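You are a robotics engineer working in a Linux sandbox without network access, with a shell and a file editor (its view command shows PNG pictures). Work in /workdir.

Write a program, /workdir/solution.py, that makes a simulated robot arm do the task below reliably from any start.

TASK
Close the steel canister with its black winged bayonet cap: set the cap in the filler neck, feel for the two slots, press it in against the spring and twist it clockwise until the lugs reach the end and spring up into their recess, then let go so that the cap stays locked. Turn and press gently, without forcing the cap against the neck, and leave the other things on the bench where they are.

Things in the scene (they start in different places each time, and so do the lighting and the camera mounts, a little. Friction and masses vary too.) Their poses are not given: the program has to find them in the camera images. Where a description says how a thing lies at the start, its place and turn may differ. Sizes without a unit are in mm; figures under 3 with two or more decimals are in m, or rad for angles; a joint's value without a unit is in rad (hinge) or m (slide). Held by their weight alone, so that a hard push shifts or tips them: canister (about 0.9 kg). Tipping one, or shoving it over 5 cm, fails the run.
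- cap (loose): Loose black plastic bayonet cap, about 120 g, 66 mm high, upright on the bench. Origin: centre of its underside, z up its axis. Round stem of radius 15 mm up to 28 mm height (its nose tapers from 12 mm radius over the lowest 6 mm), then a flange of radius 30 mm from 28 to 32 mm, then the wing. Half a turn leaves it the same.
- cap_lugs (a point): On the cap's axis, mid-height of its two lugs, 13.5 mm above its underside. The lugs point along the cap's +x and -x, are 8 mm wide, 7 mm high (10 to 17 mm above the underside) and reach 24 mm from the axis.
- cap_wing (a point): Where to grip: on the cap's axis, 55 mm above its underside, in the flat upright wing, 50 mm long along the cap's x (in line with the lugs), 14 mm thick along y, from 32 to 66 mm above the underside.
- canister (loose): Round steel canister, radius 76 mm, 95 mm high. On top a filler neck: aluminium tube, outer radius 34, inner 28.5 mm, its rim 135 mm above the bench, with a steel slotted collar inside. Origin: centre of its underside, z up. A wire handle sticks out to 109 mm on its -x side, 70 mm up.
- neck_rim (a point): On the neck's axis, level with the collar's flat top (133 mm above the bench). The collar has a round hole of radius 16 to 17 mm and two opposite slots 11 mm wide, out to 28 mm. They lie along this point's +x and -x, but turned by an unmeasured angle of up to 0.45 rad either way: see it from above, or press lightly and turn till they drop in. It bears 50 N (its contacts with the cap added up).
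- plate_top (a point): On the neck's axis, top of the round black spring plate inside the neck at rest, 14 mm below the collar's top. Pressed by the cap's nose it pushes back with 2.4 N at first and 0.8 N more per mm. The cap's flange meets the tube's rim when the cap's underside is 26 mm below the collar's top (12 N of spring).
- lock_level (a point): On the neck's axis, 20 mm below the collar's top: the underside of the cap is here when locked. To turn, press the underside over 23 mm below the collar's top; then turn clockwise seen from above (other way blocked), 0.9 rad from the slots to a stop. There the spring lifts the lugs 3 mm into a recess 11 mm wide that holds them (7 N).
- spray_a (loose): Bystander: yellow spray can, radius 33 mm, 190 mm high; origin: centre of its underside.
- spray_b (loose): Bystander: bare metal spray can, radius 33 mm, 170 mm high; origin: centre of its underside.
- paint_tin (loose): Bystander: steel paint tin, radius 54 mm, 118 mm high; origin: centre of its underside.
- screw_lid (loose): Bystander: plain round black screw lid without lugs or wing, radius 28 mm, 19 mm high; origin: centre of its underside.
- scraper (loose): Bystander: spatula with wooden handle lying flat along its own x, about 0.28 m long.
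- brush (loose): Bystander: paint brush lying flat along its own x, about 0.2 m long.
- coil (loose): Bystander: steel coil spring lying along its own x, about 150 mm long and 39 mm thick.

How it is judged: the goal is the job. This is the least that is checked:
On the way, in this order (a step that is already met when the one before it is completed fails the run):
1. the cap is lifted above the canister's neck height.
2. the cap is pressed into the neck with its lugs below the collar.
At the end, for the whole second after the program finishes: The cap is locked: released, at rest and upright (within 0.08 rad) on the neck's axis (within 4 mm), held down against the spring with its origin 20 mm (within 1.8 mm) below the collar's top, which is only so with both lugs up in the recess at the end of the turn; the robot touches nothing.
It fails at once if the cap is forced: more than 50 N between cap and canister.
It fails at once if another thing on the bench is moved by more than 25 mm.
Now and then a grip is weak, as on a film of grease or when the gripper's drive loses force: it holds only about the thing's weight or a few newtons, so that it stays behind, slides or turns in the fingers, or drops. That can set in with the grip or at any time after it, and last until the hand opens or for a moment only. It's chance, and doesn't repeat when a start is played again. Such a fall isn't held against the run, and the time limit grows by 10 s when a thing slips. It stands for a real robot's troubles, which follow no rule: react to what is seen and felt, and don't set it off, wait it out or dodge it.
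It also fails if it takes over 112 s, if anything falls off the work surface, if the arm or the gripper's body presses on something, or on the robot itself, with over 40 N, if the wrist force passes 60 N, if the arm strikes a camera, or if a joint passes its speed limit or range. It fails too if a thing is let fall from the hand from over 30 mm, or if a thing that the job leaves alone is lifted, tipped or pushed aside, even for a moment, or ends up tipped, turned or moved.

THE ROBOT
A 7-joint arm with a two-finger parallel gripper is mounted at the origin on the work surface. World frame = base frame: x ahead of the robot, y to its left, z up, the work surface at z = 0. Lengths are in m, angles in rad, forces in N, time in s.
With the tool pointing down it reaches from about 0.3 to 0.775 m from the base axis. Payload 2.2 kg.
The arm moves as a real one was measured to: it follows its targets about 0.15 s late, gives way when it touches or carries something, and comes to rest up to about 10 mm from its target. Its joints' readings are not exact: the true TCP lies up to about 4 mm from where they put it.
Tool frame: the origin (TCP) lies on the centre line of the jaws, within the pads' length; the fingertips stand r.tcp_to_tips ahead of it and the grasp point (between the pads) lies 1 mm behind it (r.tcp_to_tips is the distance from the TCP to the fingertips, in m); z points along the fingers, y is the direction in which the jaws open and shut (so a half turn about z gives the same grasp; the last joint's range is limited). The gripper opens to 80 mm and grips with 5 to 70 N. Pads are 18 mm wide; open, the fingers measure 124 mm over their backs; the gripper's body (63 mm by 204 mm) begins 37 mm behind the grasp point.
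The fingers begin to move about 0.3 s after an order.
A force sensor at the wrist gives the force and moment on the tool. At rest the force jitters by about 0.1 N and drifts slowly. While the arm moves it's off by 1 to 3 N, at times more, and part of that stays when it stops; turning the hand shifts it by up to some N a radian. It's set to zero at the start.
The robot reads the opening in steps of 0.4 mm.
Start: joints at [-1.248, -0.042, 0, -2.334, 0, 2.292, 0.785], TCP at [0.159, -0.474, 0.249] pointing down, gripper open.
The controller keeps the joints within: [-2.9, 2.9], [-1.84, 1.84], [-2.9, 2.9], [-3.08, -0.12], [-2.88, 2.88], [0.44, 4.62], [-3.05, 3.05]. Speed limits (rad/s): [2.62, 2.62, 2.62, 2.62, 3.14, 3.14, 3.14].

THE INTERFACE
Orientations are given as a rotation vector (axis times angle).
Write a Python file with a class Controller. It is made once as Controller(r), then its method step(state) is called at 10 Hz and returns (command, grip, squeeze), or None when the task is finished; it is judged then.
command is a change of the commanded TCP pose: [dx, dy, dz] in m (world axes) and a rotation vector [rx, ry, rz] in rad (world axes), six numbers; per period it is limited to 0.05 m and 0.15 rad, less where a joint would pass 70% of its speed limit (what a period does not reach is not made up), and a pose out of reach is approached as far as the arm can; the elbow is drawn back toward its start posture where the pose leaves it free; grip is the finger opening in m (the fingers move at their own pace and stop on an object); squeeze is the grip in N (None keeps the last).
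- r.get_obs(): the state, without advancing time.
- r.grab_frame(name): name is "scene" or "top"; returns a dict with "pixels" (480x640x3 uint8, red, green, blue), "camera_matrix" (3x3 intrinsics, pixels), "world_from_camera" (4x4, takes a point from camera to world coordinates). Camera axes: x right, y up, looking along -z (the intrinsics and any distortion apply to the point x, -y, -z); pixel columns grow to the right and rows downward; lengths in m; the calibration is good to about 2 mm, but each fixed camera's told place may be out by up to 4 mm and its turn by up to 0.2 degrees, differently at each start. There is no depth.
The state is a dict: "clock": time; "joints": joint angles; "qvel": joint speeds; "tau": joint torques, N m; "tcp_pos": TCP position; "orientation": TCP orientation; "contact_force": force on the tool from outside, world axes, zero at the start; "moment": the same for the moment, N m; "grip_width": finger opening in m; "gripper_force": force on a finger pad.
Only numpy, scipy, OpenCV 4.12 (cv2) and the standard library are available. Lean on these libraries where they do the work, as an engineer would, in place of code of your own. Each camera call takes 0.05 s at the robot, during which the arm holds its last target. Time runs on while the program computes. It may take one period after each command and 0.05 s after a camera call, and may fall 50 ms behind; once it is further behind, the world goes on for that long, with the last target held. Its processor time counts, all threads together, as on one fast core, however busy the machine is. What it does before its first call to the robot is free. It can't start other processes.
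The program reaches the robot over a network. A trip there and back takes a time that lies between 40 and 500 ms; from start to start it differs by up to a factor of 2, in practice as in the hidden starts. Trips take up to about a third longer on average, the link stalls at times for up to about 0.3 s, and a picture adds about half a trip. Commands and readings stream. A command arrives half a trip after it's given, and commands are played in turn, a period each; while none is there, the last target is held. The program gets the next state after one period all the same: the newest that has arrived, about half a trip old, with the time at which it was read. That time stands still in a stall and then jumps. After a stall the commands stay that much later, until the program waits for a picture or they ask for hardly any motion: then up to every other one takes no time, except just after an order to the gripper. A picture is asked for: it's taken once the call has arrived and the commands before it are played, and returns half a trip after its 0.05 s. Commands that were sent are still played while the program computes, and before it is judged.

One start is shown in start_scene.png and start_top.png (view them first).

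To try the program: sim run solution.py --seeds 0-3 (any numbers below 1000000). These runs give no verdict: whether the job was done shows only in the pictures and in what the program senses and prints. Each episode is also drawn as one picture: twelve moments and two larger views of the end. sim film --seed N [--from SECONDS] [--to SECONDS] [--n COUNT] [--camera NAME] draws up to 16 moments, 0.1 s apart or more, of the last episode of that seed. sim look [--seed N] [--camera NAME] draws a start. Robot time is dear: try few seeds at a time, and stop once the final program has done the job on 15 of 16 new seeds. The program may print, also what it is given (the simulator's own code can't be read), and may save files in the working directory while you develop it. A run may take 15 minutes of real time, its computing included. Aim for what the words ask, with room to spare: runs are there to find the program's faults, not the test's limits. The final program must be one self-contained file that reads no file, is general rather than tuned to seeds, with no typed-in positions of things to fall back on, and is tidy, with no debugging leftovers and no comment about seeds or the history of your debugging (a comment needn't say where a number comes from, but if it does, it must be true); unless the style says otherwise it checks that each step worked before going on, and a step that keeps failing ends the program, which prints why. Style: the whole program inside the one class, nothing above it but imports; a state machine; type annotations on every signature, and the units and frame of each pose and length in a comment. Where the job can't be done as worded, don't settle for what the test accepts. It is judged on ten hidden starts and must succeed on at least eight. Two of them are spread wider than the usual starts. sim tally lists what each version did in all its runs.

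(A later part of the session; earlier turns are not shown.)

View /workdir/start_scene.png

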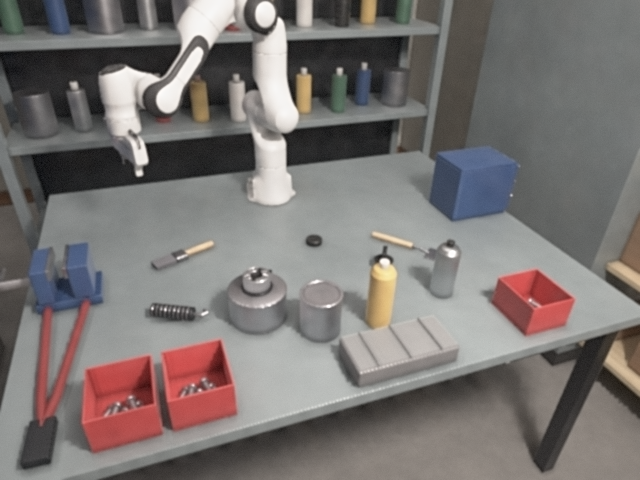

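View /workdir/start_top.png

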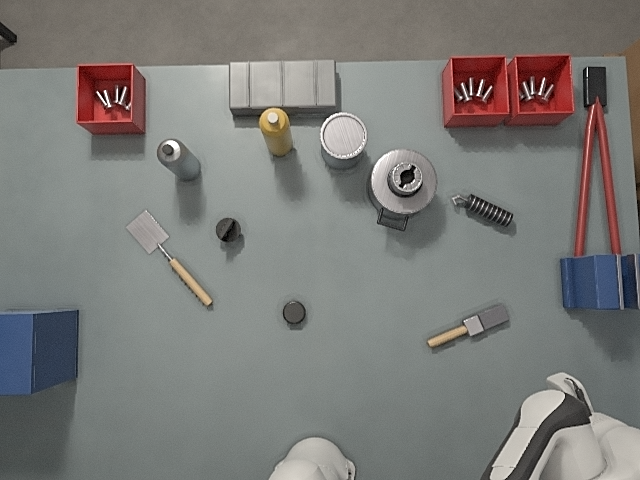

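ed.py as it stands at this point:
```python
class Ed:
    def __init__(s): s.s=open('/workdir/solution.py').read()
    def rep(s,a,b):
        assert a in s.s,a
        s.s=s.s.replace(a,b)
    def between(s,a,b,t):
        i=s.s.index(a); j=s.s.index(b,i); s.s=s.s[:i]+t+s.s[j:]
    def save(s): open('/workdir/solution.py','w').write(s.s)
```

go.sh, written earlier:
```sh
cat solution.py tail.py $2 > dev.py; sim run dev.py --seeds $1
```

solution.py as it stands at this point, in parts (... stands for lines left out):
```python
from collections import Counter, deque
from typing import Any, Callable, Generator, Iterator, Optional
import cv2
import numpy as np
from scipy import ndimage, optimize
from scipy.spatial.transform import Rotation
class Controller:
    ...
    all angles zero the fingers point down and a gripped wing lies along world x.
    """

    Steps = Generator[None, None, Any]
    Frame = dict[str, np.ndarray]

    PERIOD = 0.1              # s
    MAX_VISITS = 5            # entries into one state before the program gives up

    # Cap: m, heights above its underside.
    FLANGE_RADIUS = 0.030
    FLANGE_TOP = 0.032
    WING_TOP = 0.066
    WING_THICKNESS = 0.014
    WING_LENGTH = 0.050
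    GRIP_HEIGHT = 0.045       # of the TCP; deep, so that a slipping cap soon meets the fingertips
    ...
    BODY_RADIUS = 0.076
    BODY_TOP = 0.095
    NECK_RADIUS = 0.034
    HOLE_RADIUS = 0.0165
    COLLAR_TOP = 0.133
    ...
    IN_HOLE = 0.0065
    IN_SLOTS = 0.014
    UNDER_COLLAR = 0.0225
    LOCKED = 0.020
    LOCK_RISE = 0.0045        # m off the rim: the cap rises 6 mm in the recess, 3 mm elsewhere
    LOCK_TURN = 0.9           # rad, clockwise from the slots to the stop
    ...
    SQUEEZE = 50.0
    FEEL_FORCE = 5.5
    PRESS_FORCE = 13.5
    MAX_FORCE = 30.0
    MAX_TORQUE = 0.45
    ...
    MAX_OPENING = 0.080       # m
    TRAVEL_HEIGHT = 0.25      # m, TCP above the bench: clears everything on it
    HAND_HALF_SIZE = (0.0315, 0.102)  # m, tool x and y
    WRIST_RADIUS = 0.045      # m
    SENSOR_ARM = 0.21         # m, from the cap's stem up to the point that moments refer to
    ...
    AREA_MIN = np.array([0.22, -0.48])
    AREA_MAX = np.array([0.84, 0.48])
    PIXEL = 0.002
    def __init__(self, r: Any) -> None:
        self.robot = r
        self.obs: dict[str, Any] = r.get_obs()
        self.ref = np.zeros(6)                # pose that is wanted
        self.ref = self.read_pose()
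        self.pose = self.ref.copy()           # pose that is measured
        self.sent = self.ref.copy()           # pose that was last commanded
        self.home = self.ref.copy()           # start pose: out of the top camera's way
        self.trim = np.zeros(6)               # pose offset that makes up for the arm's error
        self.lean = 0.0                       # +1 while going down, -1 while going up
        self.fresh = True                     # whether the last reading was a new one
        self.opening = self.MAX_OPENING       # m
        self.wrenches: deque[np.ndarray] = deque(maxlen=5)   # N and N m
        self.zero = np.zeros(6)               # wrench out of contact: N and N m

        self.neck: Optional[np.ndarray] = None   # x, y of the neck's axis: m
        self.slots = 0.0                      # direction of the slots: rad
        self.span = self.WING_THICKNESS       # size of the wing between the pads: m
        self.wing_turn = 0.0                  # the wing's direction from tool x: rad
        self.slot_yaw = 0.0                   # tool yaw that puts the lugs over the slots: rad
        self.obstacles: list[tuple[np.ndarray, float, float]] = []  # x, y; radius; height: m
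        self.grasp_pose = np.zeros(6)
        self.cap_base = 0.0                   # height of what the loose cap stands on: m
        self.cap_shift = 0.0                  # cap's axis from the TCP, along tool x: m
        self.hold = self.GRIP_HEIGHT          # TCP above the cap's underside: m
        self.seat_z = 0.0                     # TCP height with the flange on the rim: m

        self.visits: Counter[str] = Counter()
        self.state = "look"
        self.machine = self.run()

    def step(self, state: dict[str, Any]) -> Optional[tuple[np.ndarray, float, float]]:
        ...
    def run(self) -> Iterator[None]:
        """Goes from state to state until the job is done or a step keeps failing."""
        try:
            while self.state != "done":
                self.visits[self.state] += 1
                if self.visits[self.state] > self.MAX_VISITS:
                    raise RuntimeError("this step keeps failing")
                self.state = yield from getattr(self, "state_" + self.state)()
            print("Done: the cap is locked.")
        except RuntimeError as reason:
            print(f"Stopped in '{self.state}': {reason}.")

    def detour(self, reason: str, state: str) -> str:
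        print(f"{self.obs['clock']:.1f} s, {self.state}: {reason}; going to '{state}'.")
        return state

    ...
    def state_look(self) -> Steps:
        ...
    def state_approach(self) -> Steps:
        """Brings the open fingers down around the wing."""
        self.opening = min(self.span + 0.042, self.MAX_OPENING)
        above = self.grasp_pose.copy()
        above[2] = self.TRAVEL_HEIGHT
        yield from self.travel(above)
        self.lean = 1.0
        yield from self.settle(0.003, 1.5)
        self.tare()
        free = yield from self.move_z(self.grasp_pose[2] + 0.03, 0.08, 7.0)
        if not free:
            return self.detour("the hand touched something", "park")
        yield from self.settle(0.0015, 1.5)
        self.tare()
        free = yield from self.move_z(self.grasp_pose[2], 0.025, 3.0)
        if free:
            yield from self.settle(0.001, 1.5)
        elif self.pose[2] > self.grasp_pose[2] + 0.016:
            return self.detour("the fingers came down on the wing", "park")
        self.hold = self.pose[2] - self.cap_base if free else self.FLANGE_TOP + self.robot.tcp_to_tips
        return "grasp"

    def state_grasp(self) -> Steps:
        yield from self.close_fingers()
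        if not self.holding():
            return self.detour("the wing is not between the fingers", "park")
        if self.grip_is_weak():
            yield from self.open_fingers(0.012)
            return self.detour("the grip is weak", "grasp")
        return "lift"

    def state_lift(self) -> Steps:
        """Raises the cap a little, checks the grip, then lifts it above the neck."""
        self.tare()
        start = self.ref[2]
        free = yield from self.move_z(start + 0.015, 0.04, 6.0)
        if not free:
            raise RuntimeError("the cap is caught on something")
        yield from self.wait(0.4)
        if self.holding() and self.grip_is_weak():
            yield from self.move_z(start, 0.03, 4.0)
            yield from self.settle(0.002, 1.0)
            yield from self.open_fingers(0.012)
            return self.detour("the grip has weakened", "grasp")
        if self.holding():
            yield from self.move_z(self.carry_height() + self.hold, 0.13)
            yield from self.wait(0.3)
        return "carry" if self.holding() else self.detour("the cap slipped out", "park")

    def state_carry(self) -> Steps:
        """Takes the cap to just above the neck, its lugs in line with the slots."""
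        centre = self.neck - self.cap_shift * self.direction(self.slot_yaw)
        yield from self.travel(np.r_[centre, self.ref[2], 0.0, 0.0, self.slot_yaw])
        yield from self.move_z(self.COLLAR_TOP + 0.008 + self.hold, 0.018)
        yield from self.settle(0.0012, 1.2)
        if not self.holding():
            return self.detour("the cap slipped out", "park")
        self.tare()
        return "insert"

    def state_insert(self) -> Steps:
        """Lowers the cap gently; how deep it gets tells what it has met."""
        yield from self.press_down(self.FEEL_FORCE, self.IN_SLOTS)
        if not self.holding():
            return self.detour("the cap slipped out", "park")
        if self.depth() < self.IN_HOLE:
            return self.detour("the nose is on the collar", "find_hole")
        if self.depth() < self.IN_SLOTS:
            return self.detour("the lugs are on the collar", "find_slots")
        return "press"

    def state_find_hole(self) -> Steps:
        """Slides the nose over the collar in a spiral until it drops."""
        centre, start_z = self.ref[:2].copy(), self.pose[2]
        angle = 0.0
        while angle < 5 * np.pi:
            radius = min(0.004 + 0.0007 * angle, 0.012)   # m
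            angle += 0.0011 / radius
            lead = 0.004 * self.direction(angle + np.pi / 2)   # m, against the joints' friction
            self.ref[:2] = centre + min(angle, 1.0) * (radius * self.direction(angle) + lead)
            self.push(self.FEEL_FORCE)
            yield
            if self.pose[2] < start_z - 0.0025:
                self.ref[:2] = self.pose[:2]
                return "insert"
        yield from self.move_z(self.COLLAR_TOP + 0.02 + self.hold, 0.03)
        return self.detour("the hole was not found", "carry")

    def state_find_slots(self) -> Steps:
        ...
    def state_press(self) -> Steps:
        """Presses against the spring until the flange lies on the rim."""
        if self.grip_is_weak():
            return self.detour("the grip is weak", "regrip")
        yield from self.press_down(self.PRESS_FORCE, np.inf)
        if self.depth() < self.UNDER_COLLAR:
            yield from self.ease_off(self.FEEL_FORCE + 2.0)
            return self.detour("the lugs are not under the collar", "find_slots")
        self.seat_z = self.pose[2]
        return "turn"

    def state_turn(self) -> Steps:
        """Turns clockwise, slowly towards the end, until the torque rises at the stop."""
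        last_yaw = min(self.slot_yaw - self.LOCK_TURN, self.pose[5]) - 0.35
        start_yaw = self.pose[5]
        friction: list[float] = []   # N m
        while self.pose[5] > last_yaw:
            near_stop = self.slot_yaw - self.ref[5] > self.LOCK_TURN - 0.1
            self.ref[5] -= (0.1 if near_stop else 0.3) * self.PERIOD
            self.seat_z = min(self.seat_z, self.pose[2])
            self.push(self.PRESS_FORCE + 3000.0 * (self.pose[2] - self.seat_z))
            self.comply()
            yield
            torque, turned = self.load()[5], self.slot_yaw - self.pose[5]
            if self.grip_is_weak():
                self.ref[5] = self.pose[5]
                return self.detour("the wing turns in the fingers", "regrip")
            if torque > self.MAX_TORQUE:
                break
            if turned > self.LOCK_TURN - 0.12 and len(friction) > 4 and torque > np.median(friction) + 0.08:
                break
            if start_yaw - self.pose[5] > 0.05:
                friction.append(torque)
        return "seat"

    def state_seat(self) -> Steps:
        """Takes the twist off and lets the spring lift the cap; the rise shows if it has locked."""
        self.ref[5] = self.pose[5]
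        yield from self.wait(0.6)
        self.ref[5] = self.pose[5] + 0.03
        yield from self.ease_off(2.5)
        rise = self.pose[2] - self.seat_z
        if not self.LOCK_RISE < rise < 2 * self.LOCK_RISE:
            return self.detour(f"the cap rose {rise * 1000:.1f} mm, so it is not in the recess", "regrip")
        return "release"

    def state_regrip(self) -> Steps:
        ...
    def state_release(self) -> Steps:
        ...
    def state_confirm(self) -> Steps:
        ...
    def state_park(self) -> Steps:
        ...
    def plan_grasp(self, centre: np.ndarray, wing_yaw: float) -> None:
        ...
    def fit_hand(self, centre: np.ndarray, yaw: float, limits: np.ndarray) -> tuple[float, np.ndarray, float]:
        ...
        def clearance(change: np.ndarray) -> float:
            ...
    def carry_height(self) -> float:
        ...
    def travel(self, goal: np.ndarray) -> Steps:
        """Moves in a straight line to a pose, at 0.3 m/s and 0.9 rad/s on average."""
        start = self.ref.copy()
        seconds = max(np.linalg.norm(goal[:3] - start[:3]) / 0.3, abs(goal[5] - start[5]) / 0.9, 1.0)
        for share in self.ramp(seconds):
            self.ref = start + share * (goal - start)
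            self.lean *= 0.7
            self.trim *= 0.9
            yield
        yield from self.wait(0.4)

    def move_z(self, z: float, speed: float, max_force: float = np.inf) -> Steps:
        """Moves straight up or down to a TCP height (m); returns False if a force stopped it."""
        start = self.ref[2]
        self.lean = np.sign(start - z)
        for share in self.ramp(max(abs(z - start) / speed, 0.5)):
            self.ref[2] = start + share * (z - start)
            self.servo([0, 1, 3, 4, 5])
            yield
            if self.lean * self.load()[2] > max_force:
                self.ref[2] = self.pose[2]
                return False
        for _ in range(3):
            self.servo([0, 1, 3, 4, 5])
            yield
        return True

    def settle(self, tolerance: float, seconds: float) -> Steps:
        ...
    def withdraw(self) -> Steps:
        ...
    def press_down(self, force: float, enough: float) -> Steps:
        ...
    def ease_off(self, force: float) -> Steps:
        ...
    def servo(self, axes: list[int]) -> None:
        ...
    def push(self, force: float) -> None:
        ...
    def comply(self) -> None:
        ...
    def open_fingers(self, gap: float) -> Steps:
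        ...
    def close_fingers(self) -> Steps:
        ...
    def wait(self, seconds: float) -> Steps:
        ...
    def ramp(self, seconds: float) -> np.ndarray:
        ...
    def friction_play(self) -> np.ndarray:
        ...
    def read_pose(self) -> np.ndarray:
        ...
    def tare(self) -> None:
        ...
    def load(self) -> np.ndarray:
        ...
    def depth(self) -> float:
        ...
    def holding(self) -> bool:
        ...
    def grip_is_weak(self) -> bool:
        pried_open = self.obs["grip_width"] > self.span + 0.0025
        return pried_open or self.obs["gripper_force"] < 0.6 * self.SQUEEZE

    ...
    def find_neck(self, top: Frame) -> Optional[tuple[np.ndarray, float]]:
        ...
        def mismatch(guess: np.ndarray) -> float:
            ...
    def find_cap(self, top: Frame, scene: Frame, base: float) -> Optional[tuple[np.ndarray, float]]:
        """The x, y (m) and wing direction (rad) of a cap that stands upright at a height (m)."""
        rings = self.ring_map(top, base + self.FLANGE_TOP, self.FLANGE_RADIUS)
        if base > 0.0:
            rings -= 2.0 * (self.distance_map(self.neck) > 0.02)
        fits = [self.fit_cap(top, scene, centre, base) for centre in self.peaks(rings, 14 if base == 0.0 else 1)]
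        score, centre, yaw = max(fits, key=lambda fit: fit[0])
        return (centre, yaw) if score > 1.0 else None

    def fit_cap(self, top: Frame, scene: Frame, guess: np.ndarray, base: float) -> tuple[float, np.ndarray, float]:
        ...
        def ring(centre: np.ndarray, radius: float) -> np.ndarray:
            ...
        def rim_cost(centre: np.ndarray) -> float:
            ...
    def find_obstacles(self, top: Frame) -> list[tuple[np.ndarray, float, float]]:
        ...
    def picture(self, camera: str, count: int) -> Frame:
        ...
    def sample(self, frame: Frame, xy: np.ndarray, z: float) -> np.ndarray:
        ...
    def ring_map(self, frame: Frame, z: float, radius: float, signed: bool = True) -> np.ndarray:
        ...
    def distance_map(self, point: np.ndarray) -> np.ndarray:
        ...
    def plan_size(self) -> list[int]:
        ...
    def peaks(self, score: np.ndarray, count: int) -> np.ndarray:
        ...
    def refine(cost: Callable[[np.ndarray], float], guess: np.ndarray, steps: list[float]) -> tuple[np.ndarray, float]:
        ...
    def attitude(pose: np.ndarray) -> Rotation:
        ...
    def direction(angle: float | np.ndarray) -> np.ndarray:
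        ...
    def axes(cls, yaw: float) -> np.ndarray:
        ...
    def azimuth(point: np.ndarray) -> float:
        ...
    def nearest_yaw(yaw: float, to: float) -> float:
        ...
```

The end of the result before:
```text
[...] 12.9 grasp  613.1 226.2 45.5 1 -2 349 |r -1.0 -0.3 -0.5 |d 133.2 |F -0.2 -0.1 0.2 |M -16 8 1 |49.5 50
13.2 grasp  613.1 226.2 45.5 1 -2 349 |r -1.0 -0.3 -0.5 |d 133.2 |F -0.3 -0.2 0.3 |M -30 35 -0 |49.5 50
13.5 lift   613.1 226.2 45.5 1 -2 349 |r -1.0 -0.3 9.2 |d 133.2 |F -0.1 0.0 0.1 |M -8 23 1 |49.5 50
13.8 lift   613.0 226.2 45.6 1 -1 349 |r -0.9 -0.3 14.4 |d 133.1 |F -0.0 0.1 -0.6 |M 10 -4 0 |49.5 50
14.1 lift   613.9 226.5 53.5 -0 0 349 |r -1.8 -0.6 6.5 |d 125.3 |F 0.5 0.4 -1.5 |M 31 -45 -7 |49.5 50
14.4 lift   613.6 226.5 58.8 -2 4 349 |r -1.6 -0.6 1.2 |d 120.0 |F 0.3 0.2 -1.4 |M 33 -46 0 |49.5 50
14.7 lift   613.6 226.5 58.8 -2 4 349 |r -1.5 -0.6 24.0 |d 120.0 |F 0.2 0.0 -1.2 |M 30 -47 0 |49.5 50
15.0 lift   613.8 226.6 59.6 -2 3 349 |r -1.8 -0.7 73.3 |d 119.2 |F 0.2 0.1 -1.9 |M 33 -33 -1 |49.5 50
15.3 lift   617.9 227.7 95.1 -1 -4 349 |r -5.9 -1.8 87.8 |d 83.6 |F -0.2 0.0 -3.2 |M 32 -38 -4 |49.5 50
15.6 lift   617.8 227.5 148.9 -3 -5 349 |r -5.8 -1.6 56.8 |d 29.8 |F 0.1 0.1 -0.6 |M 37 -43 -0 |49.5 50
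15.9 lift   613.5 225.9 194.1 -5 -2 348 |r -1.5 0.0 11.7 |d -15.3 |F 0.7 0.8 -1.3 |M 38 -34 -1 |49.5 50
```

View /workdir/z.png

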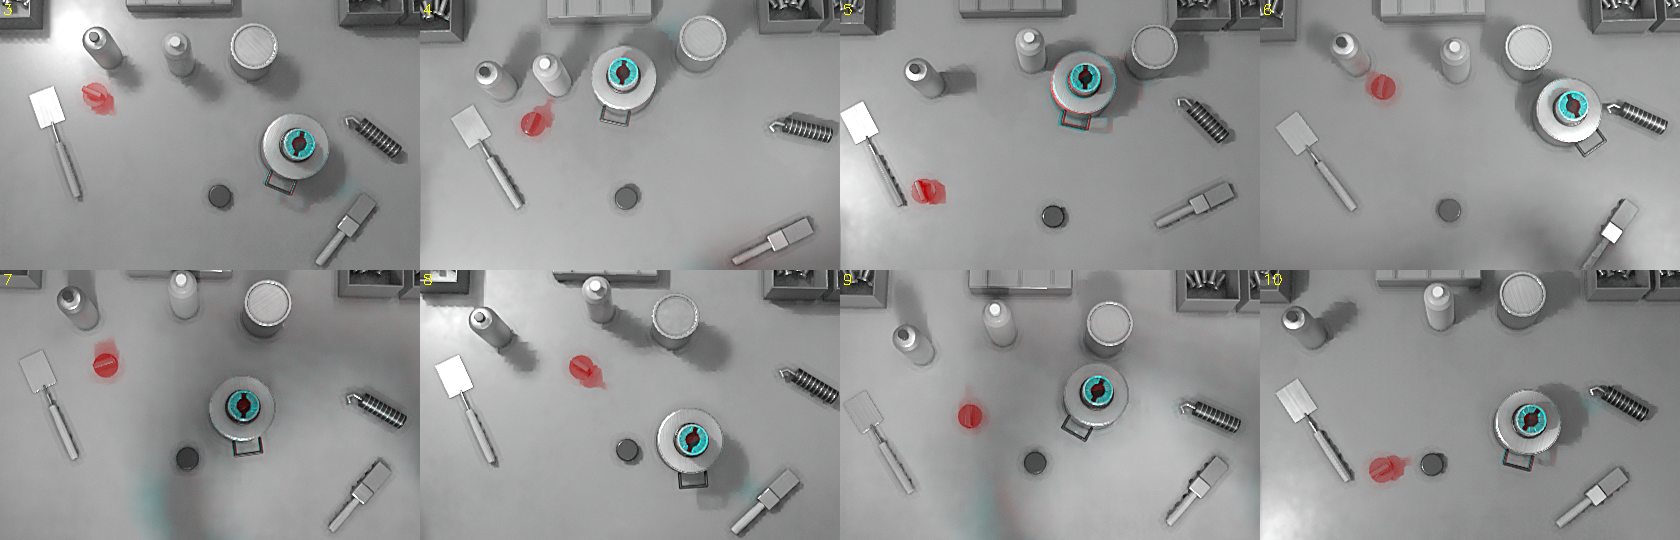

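```bash
cd /workdir; python3 - <<'E'
from ed import Ed
e=Ed()
e.rep("MAX_VISITS = 5 ","MAX_VISITS = 8 ")
e.rep('''        yield from self.settle(0.0015, 1.5)
        self.tare()
        free = yield from self.move_z(self.grasp_pose[2], 0.025, 3.0)''','''        self.tare()
        free = yield from self.move_z(self.grasp_pose[2], 0.025, 3.5)''')
e.rep('''            self.trim *= 0.9
            yield
        yield from self.wait(0.4)''','''            self.trim *= 0.9
            yield
        yield from self.wait(0.5)''')
e.rep('''        start = self.ref[2]
        self.lean = np.sign(start - z)
        for share in self.ramp(max(abs(z - start) / speed, 0.5)):
            self.ref[2] = start + share * (z - start)
            self.servo([0, 1, 3, 4, 5])
            yield
            if self.lean * self.load()[2] > max_force:
                self.ref[2] = self.pose[2]
                return False
        for _ in range(3):
            self.servo([0, 1, 3, 4, 5])
            yield
        return True
''','''        start = self.ref[2]
        downward = np.sign(start - z)
        for share in np.r_[self.ramp(max(abs(z - start) / speed, 0.5)), 1.0, 1.0, 1.0]:
            rise = start + share * (z - start) - self.ref[2]
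            self.ref[2] += rise
            self.lean = downward - 4.0 * rise / self.PERIOD
            self.servo([0, 1, 3, 4, 5])
            yield
            if downward * self.load()[2] > max_force:
                self.ref[2], self.lean = self.pose[2], downward
                return False
        return True
''')
e.rep("# +1 while going down, -1 while going up","# share of the friction play: positive going down")
e.rep("self.hold, 0.13)","self.hold, 0.11)")
e.rep("angle += 0.0011 / radius","angle += 0.0008 / radius")
e.rep("while angle < 5 * np.pi","while angle < 4.5 * np.pi")
e.rep("min(0.004 + 0.0007 * angle, 0.012)","min(0.004 + 0.0006 * angle, 0.012)")
e.rep('''            if self.pose[2] < start_z - 0.0025:
                self.ref[:2] = self.pose[:2]
''','''            if self.pose[2] < start_z - 0.0015:
                self.ref[:2] = self.pose[:2] + 0.3 * (self.ref - self.pose)[:2]
''')
e.save()
E
sed -i 's/self.ref\[:2\] = self.pose\[:2\] + 0.3 \* (self.ref - self.pose)\[:2\]/self.ref[:2] = self.pose[:2]/' solution.py
bash go.sh 6-15 | grep -v -e drawn -e printed
```

```text
seed 6: ran (40.13 s, 0.08 s of it while the program computed)
  peaks (forces smoothed over 0.04 s; joint_speed as a share of its limit): {'wrist_N': 17.99, 'joint_speed': 0.33}
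    log 14
      10.7 end grasp d 133.3 turned 0.18 off  F [-0.   0.   0.1] Mz -0.00 w 13.6 gf 50
      21.4 end insert d 14.4 turned 0.00 off [-0.9 -0.6] F [ 0.6 -0.5  1.2] Mz 0.01 w 13.6 gf 50
      24.8 end press d 26.4 turned 0.00 off [-1.1 -0.6] F [-4.2  0.9 16.7] Mz 0.02 w 13.6 gf 50
      29.8 end turn d 26.6 turned 0.97 off [0.7 1.5] F [ 0.4  0.6 13.5] Mz 0.17 w 13.6 gf 50
      33.4 end seat d 20.5 turned 0.96 off [1.9 1.4] F [ 0.9  0.8 -0.4] Mz -0.00 w 13.6 gf 50
    Done: the cap is locked.
seed 7: ran (39.54 s, 0.38 s of it while the program computed)
  peaks (forces smoothed over 0.04 s; joint_speed as a share of its limit): {'wrist_N': 16.7, 'joint_speed': 0.4}
    log 13
      10.9 end grasp d 133.2 turned -0.03 off  F [-0.  -0.   0.1] Mz -0.00 w 13.6 gf 50
      20.5 end insert d 14.6 turned -0.00 off [0.4 0.4] F [0.1 0.4 0. ] Mz 0.00 w 13.6 gf 50
      24.0 end press d 27.3 turned -0.00 off [-0.1  0.5] F [-2.5  0.6 15.4] Mz -0.01 w 13.6 gf 50
      29.1 end turn d 27.0 turned 0.98 off [1.5 1. ] F [ 1.7 -0.6 14.5] Mz 0.17 w 13.6 gf 50
      32.6 end seat d 21.1 turned 0.97 off [1.3 1.2] F [ 2.1 -0.4  0.3] Mz -0.03 w 13.6 gf 50
    Done: the cap is locked.
seed 8: ran (39.92 s, 0.12 s of it while the program computed)
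  peaks (forces smoothed over 0.04 s; joint_speed as a share of its limit): {'wrist_N': 16.53, 'joint_speed': 0.26}
    log 11
      11.9 end grasp d 133.3 turned -0.90 off  F [ 0.  -0.1  0.2] Mz -0.00 w 13.6 gf 50
      21.9 end insert d 14.0 turned 0.00 off [2.7 2.2] F [-0.9 -0.1  2.3] Mz -0.01 w 13.6 gf 50
      25.2 end press d 26.0 turned 0.00 off [2.1 2.2] F [-1.5  0.4 15.7] Mz 0.00 w 13.6 gf 50
      29.9 end turn d 25.9 turned 0.94 off [ 2.5 -1.4] F [ 0.1 -1.1 14.6] Mz 0.21 w 13.6 gf 50
      33.0 end seat d 20.3 turned 0.96 off [ 2.1 -1.3] F [ 0.9 -1.8 -0.3] Mz 0.05 w 13.6 gf 50
    Done: the cap is locked.
seed 9: ran (39.48 s, 0.1 s of it while the program computed)
  peaks (forces smoothed over 0.04 s; joint_speed as a share of its limit): {'wrist_N': 17.05, 'joint_speed': 0.54}
    log 12
      10.9 end grasp d 133.1 turned 1.09 off  F [-0.   0.1  0.3] Mz -0.00 w 13.6 gf 50
      20.8 end insert d 14.4 turned 0.00 off [-0.2 -1.6] F [-0.3 -0.4  0.4] Mz 0.00 w 13.6 gf 50
      24.4 end press d 27.3 turned 0.00 off [-0.8 -1.6] F [-3.4  0.6 16. ] Mz -0.02 w 13.6 gf 50
      29.3 end turn d 27.2 turned 0.95 off [-0.6 -4.7] F [-0.5 -0.8 15.4] Mz 0.21 w 13.6 gf 50
      32.5 end seat d 21.2 turned 0.94 off [-1.  -5.2] F [ 3.2 -0.7 -0.2] Mz 0.00 w 13.6 gf 50
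    Done: the cap is locked.
seed 10: ran (40.01 s, 0.09 s of it while the program computed)
  peaks (forces smoothed over 0.04 s; joint_speed as a share of its limit): {'wrist_N': 15.53, 'joint_speed': 0.37}
    log 15
      10.9 end grasp d 133.2 turned -1.03 off  F [-0.2 -0.1  0.7] Mz 0.00 w 13.6 gf 50
      22.4 end insert d 14.3 turned 0.00 off [ 0.5 -0.7] F [ 0.  -0.3  3.1] Mz 0.00 w 13.6 gf 50
      25.7 end press d 25.4 turned 0.00 off [ 0.1 -0.6] F [-1.2  0.3 15. ] Mz 0.01 w 13.6 gf 50
      30.4 end turn d 25.2 turned 0.94 off [-0.1 -1.5] F [ 1.5  0.5 13. ] Mz 0.20 w 13.6 gf 50
      33.5 end seat d 19.6 turned 0.97 off [-0.4 -1.5] F [ 1.2 -0.5 -0.1] Mz 0.03 w 13.6 gf 50
    Done: the cap is locked.
seed 11: ran (40.18 s, 0.17 s of it while the program computed)
  peaks (forces smoothed over 0.04 s; joint_speed as a share of its limit): {'wrist_N': 17.59, 'joint_speed': 0.48}
    log 16
      10.9 end grasp d 133.4 turned -1.26 off  F [-0.  0.  0.] Mz 0.00 w 13.6 gf 40
      21.3 end insert d 14.2 turned 0.01 off [1.3 2.8] F [1.  0.7 0.3] Mz 0.03 w 13.6 gf 40
      25.2 end press d 30.9 turned 0.01 off [2.  1.7] F [-3.6  1.  16.4] Mz 0.03 w 14.0 gf 40
      30.1 end turn d 30.5 turned 0.97 off [5.2 2.2] F [ 0.7 -0.3 15. ] Mz 0.16 w 14.0 gf 40
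      33.6 end seat d 24.6 turned 0.99 off [5.4 2.2] F [ 1.  -0.1  0.5] Mz 0.06 w 13.6 gf 40
    Done: the cap is locked.
seed 12: ran (42.73 s, 0.26 s of it while the program computed)
  peaks (forces smoothed over 0.04 s; joint_speed as a share of its limit): {'wrist_N': 15.35, 'joint_speed': 0.46}
    log 17
      10.6 end grasp d 133.3 turned 0.47 off  F [-0.4 -0.1  1.1] Mz -0.00 w 13.6 gf 50
    19.1 s, insert: the nose is on the collar; going to 'find_hole'.
      19.1 end insert d -0.1 turned 0.00 off [2.8 0.1] F [-2.1  0.3  8. ] Mz 0.01 w 13.6 gf 50
      23.9 end insert d 14.3 turned 0.00 off [-1.5 -2. ] F [-1.7  0.2  2.8] Mz 0.01 w 13.6 gf 50
      27.1 end press d 25.6 turned 0.00 off [-2.2 -1.8] F [-2.   1.  15.1] Mz -0.01 w 13.6 gf 50
      32.1 end turn d 25.5 turned 0.96 off [-0.5 -1. ] F [ 1.4  1.3 14.4] Mz 0.24 w 13.6 gf 50
      35.9 end seat d 19.4 turned 0.97 off [-0.8 -1.1] F [ 0.8  0.4 -0.6] Mz 0.01 w 13.6 gf 50
    Done: the cap is locked.
seed 13: ran (43.08 s, 0.25 s of it while the program computed)
  peaks (forces smoothed over 0.04 s; joint_speed as a share of its limit): {'wrist_N': 16.14, 'joint_speed': 0.36}
    log 18
      12.2 end grasp d 133.3 turned -1.65 off  F [-0.1  0.   0.2] Mz 0.00 w 13.6 gf 50
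      23.2 end insert d 14.1 turned -0.00 off [-0.3 -2.9] F [-0.4 -0.7  0.6] Mz 0.00 w 13.6 gf 50
      26.9 end press d 26.5 turned -0.00 off [-0.8 -2.9] F [-1.8  0.3 15.2] Mz 0.01 w 13.6 gf 50
      32.1 end turn d 26.3 turned 0.98 off [-2.4 -4.8] F [ 0.2  0.2 14.6] Mz 0.18 w 13.6 gf 50
      35.5 end seat d 20.0 turned 1.01 off [-2.9 -4.9] F [ 1.7  0.1 -0.9] Mz -0.04 w 13.6 gf 50
    Done: the cap is locked.
seed 14: ran (44.73 s, 0.17 s of it while the program computed)
  peaks (forces smoothed over 0.04 s; joint_speed as a share of its limit): {'wrist_N': 16.67, 'joint_speed': 0.56}
    log 19
      11.5 end grasp d 133.1 turned 1.10 off  F [ 0. -0.  0.] Mz 0.00 w 13.6 gf 50
    21.6 s, insert: the nose is on the collar; going to 'find_hole'.
      21.6 end insert d 1.4 turned -0.00 off [-3.3 -3.4] F [-0.9 -0.   5.1] Mz 0.02 w 13.6 gf 50
      25.9 end insert d 14.4 turned 0.01 off [ -7.  -10.4] F [ 0.2 -0.9 -0. ] Mz 0.00 w 13.6 gf 50
      29.5 end press d 26.5 turned 0.01 off [ -6.9 -10.6] F [-3.6  0.6 13.6] Mz 0.03 w 13.6 gf 50
      34.7 end turn d 26.8 turned 0.99 off [-5.9 -1.5] F [-0.9  0.9 13.2] Mz 0.20 w 13.6 gf 50
      37.8 end seat d 20.9 turned 0.99 off [-5.8 -1.9] F [-0.5 -0.1 -0. ] Mz -0.03 w 13.6 gf 50
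    Done: the cap is locked.
seed 15: ran (47.54 s, 0.18 s of it while the program computed)
  peaks (forces smoothed over 0.04 s; joint_speed as a share of its limit): {'wrist_N': 14.52, 'joint_speed': 0.36}
    log 20
    13.4 s, grasp: the grip is weak; going to 'grasp'.
      14.7 end grasp d 133.3 turned -1.47 off  F [-0.1 -0.1  0.2] Mz -0.00 w 13.6 gf 50
    24.1 s, insert: the nose is on the collar; going to 'find_hole'.
      24.1 end insert d 0.6 turned 0.01 off [ 2.3 -0. ] F [-1.7 -0.1  8.1] Mz 0.02 w 13.6 gf 50
      29.0 end insert d 14.2 turned 0.02 off [ 1.2 -4.1] F [-0.2 -0.2  2.8] Mz -0.01 w 13.6 gf 50
      32.4 end press d 25.8 turned 0.02 off [ 0.9 -3.9] F [-0.8  0.5 14.7] Mz -0.01 w 13.6 gf 50
      37.3 end turn d 25.8 turned 0.96 off [ 0.2 -6.6] F [ 2.  -1.  13.2] Mz 0.18 w 13.6 gf 50
      40.7 end seat d 19.6 turned 1.00 off [ 0.  -6.7] F [ 1.9 -1.1 -0.5] Mz 0.07 w 13.6 gf 50
    Done: the cap is locked.
10 run
```

```bash
cd /workdir; python3 - <<'E'
from ed import Ed
e=Ed()
e.rep("< 0.6 * self.SQUEEZE","< 0.9 * self.SQUEEZE")
e.rep('''            print(f"Stopped in '{self.state}': {reason}.")
''','''            print(f"Stopped in '{self.state}': {reason}.")
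            if self.holding() and self.depth() > self.IN_HOLE:   # the cap is supported: let go of it
                self.opening = self.span + 0.03
                yield from self.wait(1.2)
                yield from self.move_z(self.TRAVEL_HEIGHT, 0.08)
''')
e.between('''        yield from self.move_z(self.COLLAR_TOP + 0.008''','''    def state_insert''','''        if not self.holding():
            return self.detour("the cap slipped out", "park")
        self.tare()
        free = yield from self.move_z(self.COLLAR_TOP + 0.008 + self.hold, 0.018, 3.5)
        if free:
            yield from self.settle(0.0012, 1.2)
            self.tare()
        return "insert"

''')
e.between('''        start_yaw = self.pose[5]
''','''    def state_seat''','''        torque_step = 0.05 + 0.03 * self.visits["turn"]   # N m above the friction that means the stop
        while self.pose[5] > last_yaw:
            near_stop = self.slot_yaw - self.ref[5] > self.LOCK_TURN - 0.1
            self.ref[5] -= (0.1 if near_stop else 0.3) * self.PERIOD
            self.seat_z = min(self.seat_z, self.pose[2])
            self.push(self.PRESS_FORCE + 3000.0 * (self.pose[2] - self.seat_z))
            self.comply()
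            yield
            torque, turned = self.load()[5], self.slot_yaw - self.pose[5]
            if self.grip_is_weak():
                self.ref[5] = self.pose[5]
                return self.detour("the grip has weakened", "regrip")
            if turned < self.LOCK_TURN - 0.12 or not self.friction:
                self.friction.append(torque)
            elif torque > np.median(self.friction) + torque_step:
                break
            if torque > self.MAX_TORQUE:
                break
        return "seat"

''')
e.rep('''flange on the rim: m
''','''flange on the rim: m
        self.friction: list[float] = []       # torques met on the way to the stop: N m
''')
e.rep("score > 1.0 else","score > 1.15 else")
e.rep('''        if self.grip_is_weak():
            return self.detour("the grip is weak", "regrip")
        yield from self.press_down(self.PRESS_FORCE, np.inf)
''','''        if not self.grip_is_weak():
            yield from self.press_down(self.PRESS_FORCE, np.inf)
        if self.grip_is_weak():
            return self.detour("the grip is weak", "regrip")
''')
e.save()
E
cat > inj.py <<'E'

Logged=Controller
class Controller(Logged):
    def __init__(s,r):
        super().__init__(r)
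        modes=open('/workdir/modes').read().split()
        s.mode=None
        for k,m in enumerate(modes):
            try: os.mkdir('/workdir/claims/%d'%k); s.mode=m; break
            except FileExistsError: pass
        print('MODE',s.mode); s.fired=False; s.on=False
    def plan_grasp(s,c,y):
        super().plan_grasp(c,y)
        if s.mode=='slot': s.slot_yaw+=.2
        if s.mode=='slotm': s.slot_yaw-=.2
        if s.mode=='off' and not s.fired: s.neck=s.neck+[.007,-.007]; s.fired=True
    def step(s,st):
        o=super().step(st)
        if o is None: return o
        c,g,q=o; m=s.mode
        trig=dict(droplow=s.state=='lift' and s.pose[2]>.053, dropneck=s.state=='insert', dropmid=s.state=='carry', drophigh=s.state=='lift' and s.pose[2]>.09,
                  weakturn=s.state=='turn' and s.slot_yaw-s.pose[5]>.4, weakcarry=s.state=='carry').get(m,False)
        if trig and not s.fired: s.fired=s.on=True; s.t=st['clock']
        if s.on and m.startswith('drop'):
            if st['clock']-s.t<.6: g=.022
            else: s.on=False
        if s.on and m.startswith('weak'):
            q=5.
            if g>0: s.on=False
        if m=='short' and not s.fired and s.state=='turn' and s.slot_yaw-s.pose[5]>.5:
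            s.fired=True; s.MAX_TORQUE=-1
        if s.state=='seat': s.MAX_TORQUE=.45
        return c,g,q
E
cat > goi.sh <<'E'
rm -rf claims; mkdir claims; echo $2 > modes; bash go.sh $1 inj.py | grep -v -e printed
E
bash goi.sh 20-27 "droplow dropneck dropmid slot weakturn weakcarry off short"
```

```text
seed 20: ran (53.15 s, 0.6 s of it while the program computed)
  peaks (forces smoothed over 0.04 s; joint_speed as a share of its limit): {'wrist_N': 15.68, 'joint_speed': 0.3}
    log 24
    MODE slot
    13.3 s, grasp: the grip is weak; going to 'grasp'.
      14.7 end grasp d 133.3 turned -0.78 off  F [-0.  -0.1  0.2] Mz -0.00 w 13.6 gf 50
    24.4 s, insert: the lugs are on the collar; going to 'find_slots'.
      24.4 end insert d 9.6 turned 0.00 off [-0.1  0.7] F [-2.3  0.6  5.4] Mz -0.00 w 13.6 gf 50
      33.7 end insert d 14.1 turned 0.03 off [-3.9  2. ] F [1.5 0.6 3. ] Mz -0.00 w 13.6 gf 50
      37.0 end press d 25.7 turned 0.03 off [-3.9  2. ] F [-1.5  0.6 15.2] Mz -0.02 w 13.6 gf 50
      41.9 end turn d 25.4 turned 0.96 off [-2.2  3.4] F [ 2.7  1.6 14. ] Mz 0.24 w 13.6 gf 50
      45.7 end seat d 19.6 turned 0.99 off [-2.   3.3] F [ 2.1  0.9 -0.9] Mz 0.10 w 13.6 gf 50
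    Done: the cap is locked.
seed 21: ran (69.84 s, 0.41 s of it while the program computed)
  peaks (forces smoothed over 0.04 s; joint_speed as a share of its limit): {'wrist_N': 15.68, 'joint_speed': 0.62}
    log 21
    MODE droplow
      10.9 end grasp d 133.1 turned 0.82 off  F [-0.2 -0.   0.2] Mz -0.00 w 13.6 gf 50
    14.1 s, lift: the cap slipped out; going to 'park'.
    30.4 s, grasp: the grip is weak; going to 'grasp'.
      31.6 end grasp d 133.3 turned 0.85 off  F [-0.1 -0.1 -0. ] Mz -0.00 w 13.6 gf 50
    40.1 s, insert: the nose is on the collar; going to 'find_hole'.
      40.1 end insert d 1.0 turned -0.00 off [-0.3  0.2] F [-1.2 -0.   5. ] Mz 0.00 w 13.6 gf 50
      50.8 end insert d 14.1 turned -0.00 off [-4.5 -4.1] F [-1.7  1.   1.1] Mz 0.00 w 13.6 gf 50
      54.5 end press d 27.2 turned -0.00 off [-5.5 -3.7] F [-2.2  0.6 15.1] Mz -0.00 w 13.6 gf 50
      59.4 end turn d 26.9 turned 0.97 off [-3.1 -0.9] F [ 2.1  0.4 14.2] Mz 0.22 w 13.6 gf 50
      63.0 end seat d 20.9 turned 0.96 off [-3.4 -0.9] F [ 1.7 -0.4  0.8] Mz -0.03 w 13.6 gf 50
    Done: the cap is locked.
seed 22: ran (44.64 s, 0.2 s of it while the program computed)
  peaks (forces smoothed over 0.04 s; joint_speed as a share of its limit): {'wrist_N': 15.14, 'joint_speed': 0.28}
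    log 22
    MODE dropneck
      12.0 end grasp d 133.4 turned -0.30 off  F [-0.   0.   0.2] Mz 0.00 w 13.6 gf 50
    22.8 s, press: the grip is weak; going to 'regrip'.
      22.8 end insert d 14.1 turned -0.00 off [1.  0.2] F [ 0.2 -0.1  2. ] Mz 0.01 w 14.0 gf 11
      28.9 end press d 28.8 turned -0.00 off [ 0.7 -0.6] F [-1.4  0.5 14.5] Mz -0.01 w 13.6 gf 50
      33.7 end turn d 28.8 turned 0.95 off [ 1.1 -1.2] F [ 0.4  0.1 14.5] Mz 0.23 w 13.6 gf 50
      37.0 end seat d 23.0 turned 0.97 off [ 1.  -1.1] F [ 2.3 -1.2 -0. ] Mz 0.04 w 13.6 gf 50
    Done: the cap is locked.
seed 23: ran (97.89 s, 1.46 s of it while the program computed)
  peaks (forces smoothed over 0.04 s; joint_speed as a share of its limit): {'wrist_N': 12.2, 'joint_speed': 0.42}
    log 23
    MODE dropmid
      11.4 end grasp d 133.4 turned -0.75 off  F [-0.2  0.   0.2] Mz 0.00 w 13.6 gf 50
    16.7 s, carry: the cap slipped out; going to 'park'.
    30.9 s, grasp: the wing is not between the fingers; going to 'park'.
      30.9 end grasp d 132.8 turned 0.40 off  F [-0.3  1.8  4.3] Mz 0.01 w 0.4 gf 2
    47.3 s, grasp: the wing is not between the fingers; going to 'park'.
      47.3 end grasp d 112.7 turned -1.55 off  F [-0.8  0.8  3. ] Mz 0.02 w 0.4 gf 6
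    64.9 s, grasp: the wing is not between the fingers; going to 'park'.
      64.9 end grasp d 112.4 turned -1.53 off  F [-0.1  0.4  2.3] Mz 0.00 w 0.4 gf 3
    73.1 s, look: no upright cap is seen; going to 'look'.
    74.5 s, look: no upright cap is seen; going to 'look'.
    88.7 s, grasp: the wing is not between the fingers; going to 'park'.
      88.7 end grasp d 138.5 turned -1.73 off  F [-0.1  0.3 -1. ] Mz 0.01 w 42.0 gf 66
    96.4 s, look: no upright cap is seen; going to 'look'.
    Stopped in 'look': this step keeps failing.
seed 24: ran (51.82 s, 0.1 s of it while the program computed)
  peaks (forces smoothed over 0.04 s; joint_speed as a share of its limit): {'wrist_N': 15.02, 'joint_speed': 0.63}
    log 25
    MODE weakturn
      11.1 end grasp d 133.0 turned 1.53 off  F [-0.1  0.   0. ] Mz 0.00 w 13.6 gf 50
    20.5 s, insert: the nose is on the collar; going to 'find_hole'.
      20.5 end insert d 1.1 turned -0.00 off [-0.1  0.4] F [-1.1  0.3  5.2] Mz 0.02 w 13.6 gf 50
      25.2 end insert d 14.7 turned 0.01 off [-2.3 -8.6] F [ 0.  -0.7  1.3] Mz 0.01 w 13.6 gf 50
      28.6 end press d 26.8 turned 0.01 off [-2.8 -8.3] F [-1.9  1.3 14.5] Mz -0.00 w 13.6 gf 50
    30.8 s, turn: the grip has weakened; going to 'regrip'.
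      30.8 end turn d 27.5 turned 0.51 off [-2.1 -6.9] F [ 0.2  2.1 13.1] Mz 0.06 w 14.0 gf 5
      38.4 end press d 29.2 turned 0.52 off [-1.2 -6.7] F [-1.   0.8 14.1] Mz -0.02 w 13.6 gf 50
      41.8 end turn d 29.0 turned 0.98 off [ 0.3 -4.8] F [ 1.3  0.9 11.6] Mz 0.22 w 13.6 gf 50
      45.2 end seat d 22.8 turned 0.97 off [ 0.3 -5. ] F [0.8 0.4 0.1] Mz -0.05 w 13.6 gf 50
    Done: the cap is locked.
seed 25: ran (43.25 s, 0.39 s of it while the program computed)
  peaks (forces smoothed over 0.04 s; joint_speed as a share of its limit): {'wrist_N': 14.78, 'joint_speed': 0.39}
    log 26
    MODE weakcarry
      11.5 end grasp d 133.0 turned -0.14 off  F [-0.2  0.   0.3] Mz -0.00 w 13.6 gf 50
    22.5 s, press: the grip is weak; going to 'regrip'.
      22.5 end insert d 14.3 turned 0.01 off [-1.5  0.2] F [-1.   0.1  0. ] Mz 0.00 w 14.0 gf 5
      28.5 end press d 28.1 turned 0.00 off [-1.2  0.5] F [-1.6  1.1 14.4] Mz -0.00 w 13.6 gf 50
      33.3 end turn d 28.0 turned 0.95 off [1.1 1.2] F [ 1.2  0.2 13.7] Mz 0.18 w 13.6 gf 50
      37.0 end seat d 22.0 turned 0.95 off [1.3 1.3] F [ 0.9 -0.9  0.5] Mz -0.01 w 13.6 gf 50
    Done: the cap is locked.
seed 26: ran (47.96 s, 0.1 s of it while the program computed)
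  peaks (forces smoothed over 0.04 s; joint_speed as a share of its limit): {'wrist_N': 15.64, 'joint_speed': 0.3}
    log 27
    MODE off
      10.9 end grasp d 133.1 turned -0.11 off  F [ 0.  -0.1  0.1] Mz -0.00 w 13.6 gf 50
    19.4 s, insert: the nose is on the collar; going to 'find_hole'.
      19.4 end insert d -0.2 turned 0.00 off [2.2 0.5] F [-1.6  0.4  5.7] Mz -0.01 w 13.6 gf 50
      29.5 end insert d 14.2 turned -0.01 off [-3.1  3.5] F [-1.1 -0.2  2.6] Mz -0.00 w 13.6 gf 50
      32.8 end press d 25.6 turned -0.01 off [-3.8  3.6] F [-1.9  1.3 14.7] Mz 0.00 w 13.6 gf 50
      37.5 end turn d 25.7 turned 0.93 off [-4.3  5.4] F [ 0.5  0.7 13.9] Mz 0.17 w 13.6 gf 50
      40.6 end seat d 19.8 turned 0.93 off [-4.3  5.8] F [ 3.3 -0.5 -0.2] Mz -0.02 w 13.6 gf 50
    Done: the cap is locked.
seed 27: ran (2.53 s, 0.13 s of it while the program computed)
  peaks (forces smoothed over 0.04 s; joint_speed as a share of its limit): {'wrist_N': 0.05, 'joint_speed': 0.0}
    log 28
    MODE short
    Stopped in 'look': there is no room for the hand at the cap.
seed 20 drawn, picture: /workdir/pics/film_53_20.png
seed 21 drawn, picture: /workdir/pics/film_53_21.png
seed 22 drawn, picture: /workdir/pics/film_53_22.png
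seed 23 drawn, picture: /workdir/pics/film_53_23.png
seed 24 drawn, picture: /workdir/pics/film_53_24.png
seed 25 drawn, picture: /workdir/pics/film_53_25.png
seed 26 drawn, picture: /workdir/pics/film_53_26.png
seed 27 drawn, picture: /workdir/pics/film_53_27.png
8 run
```

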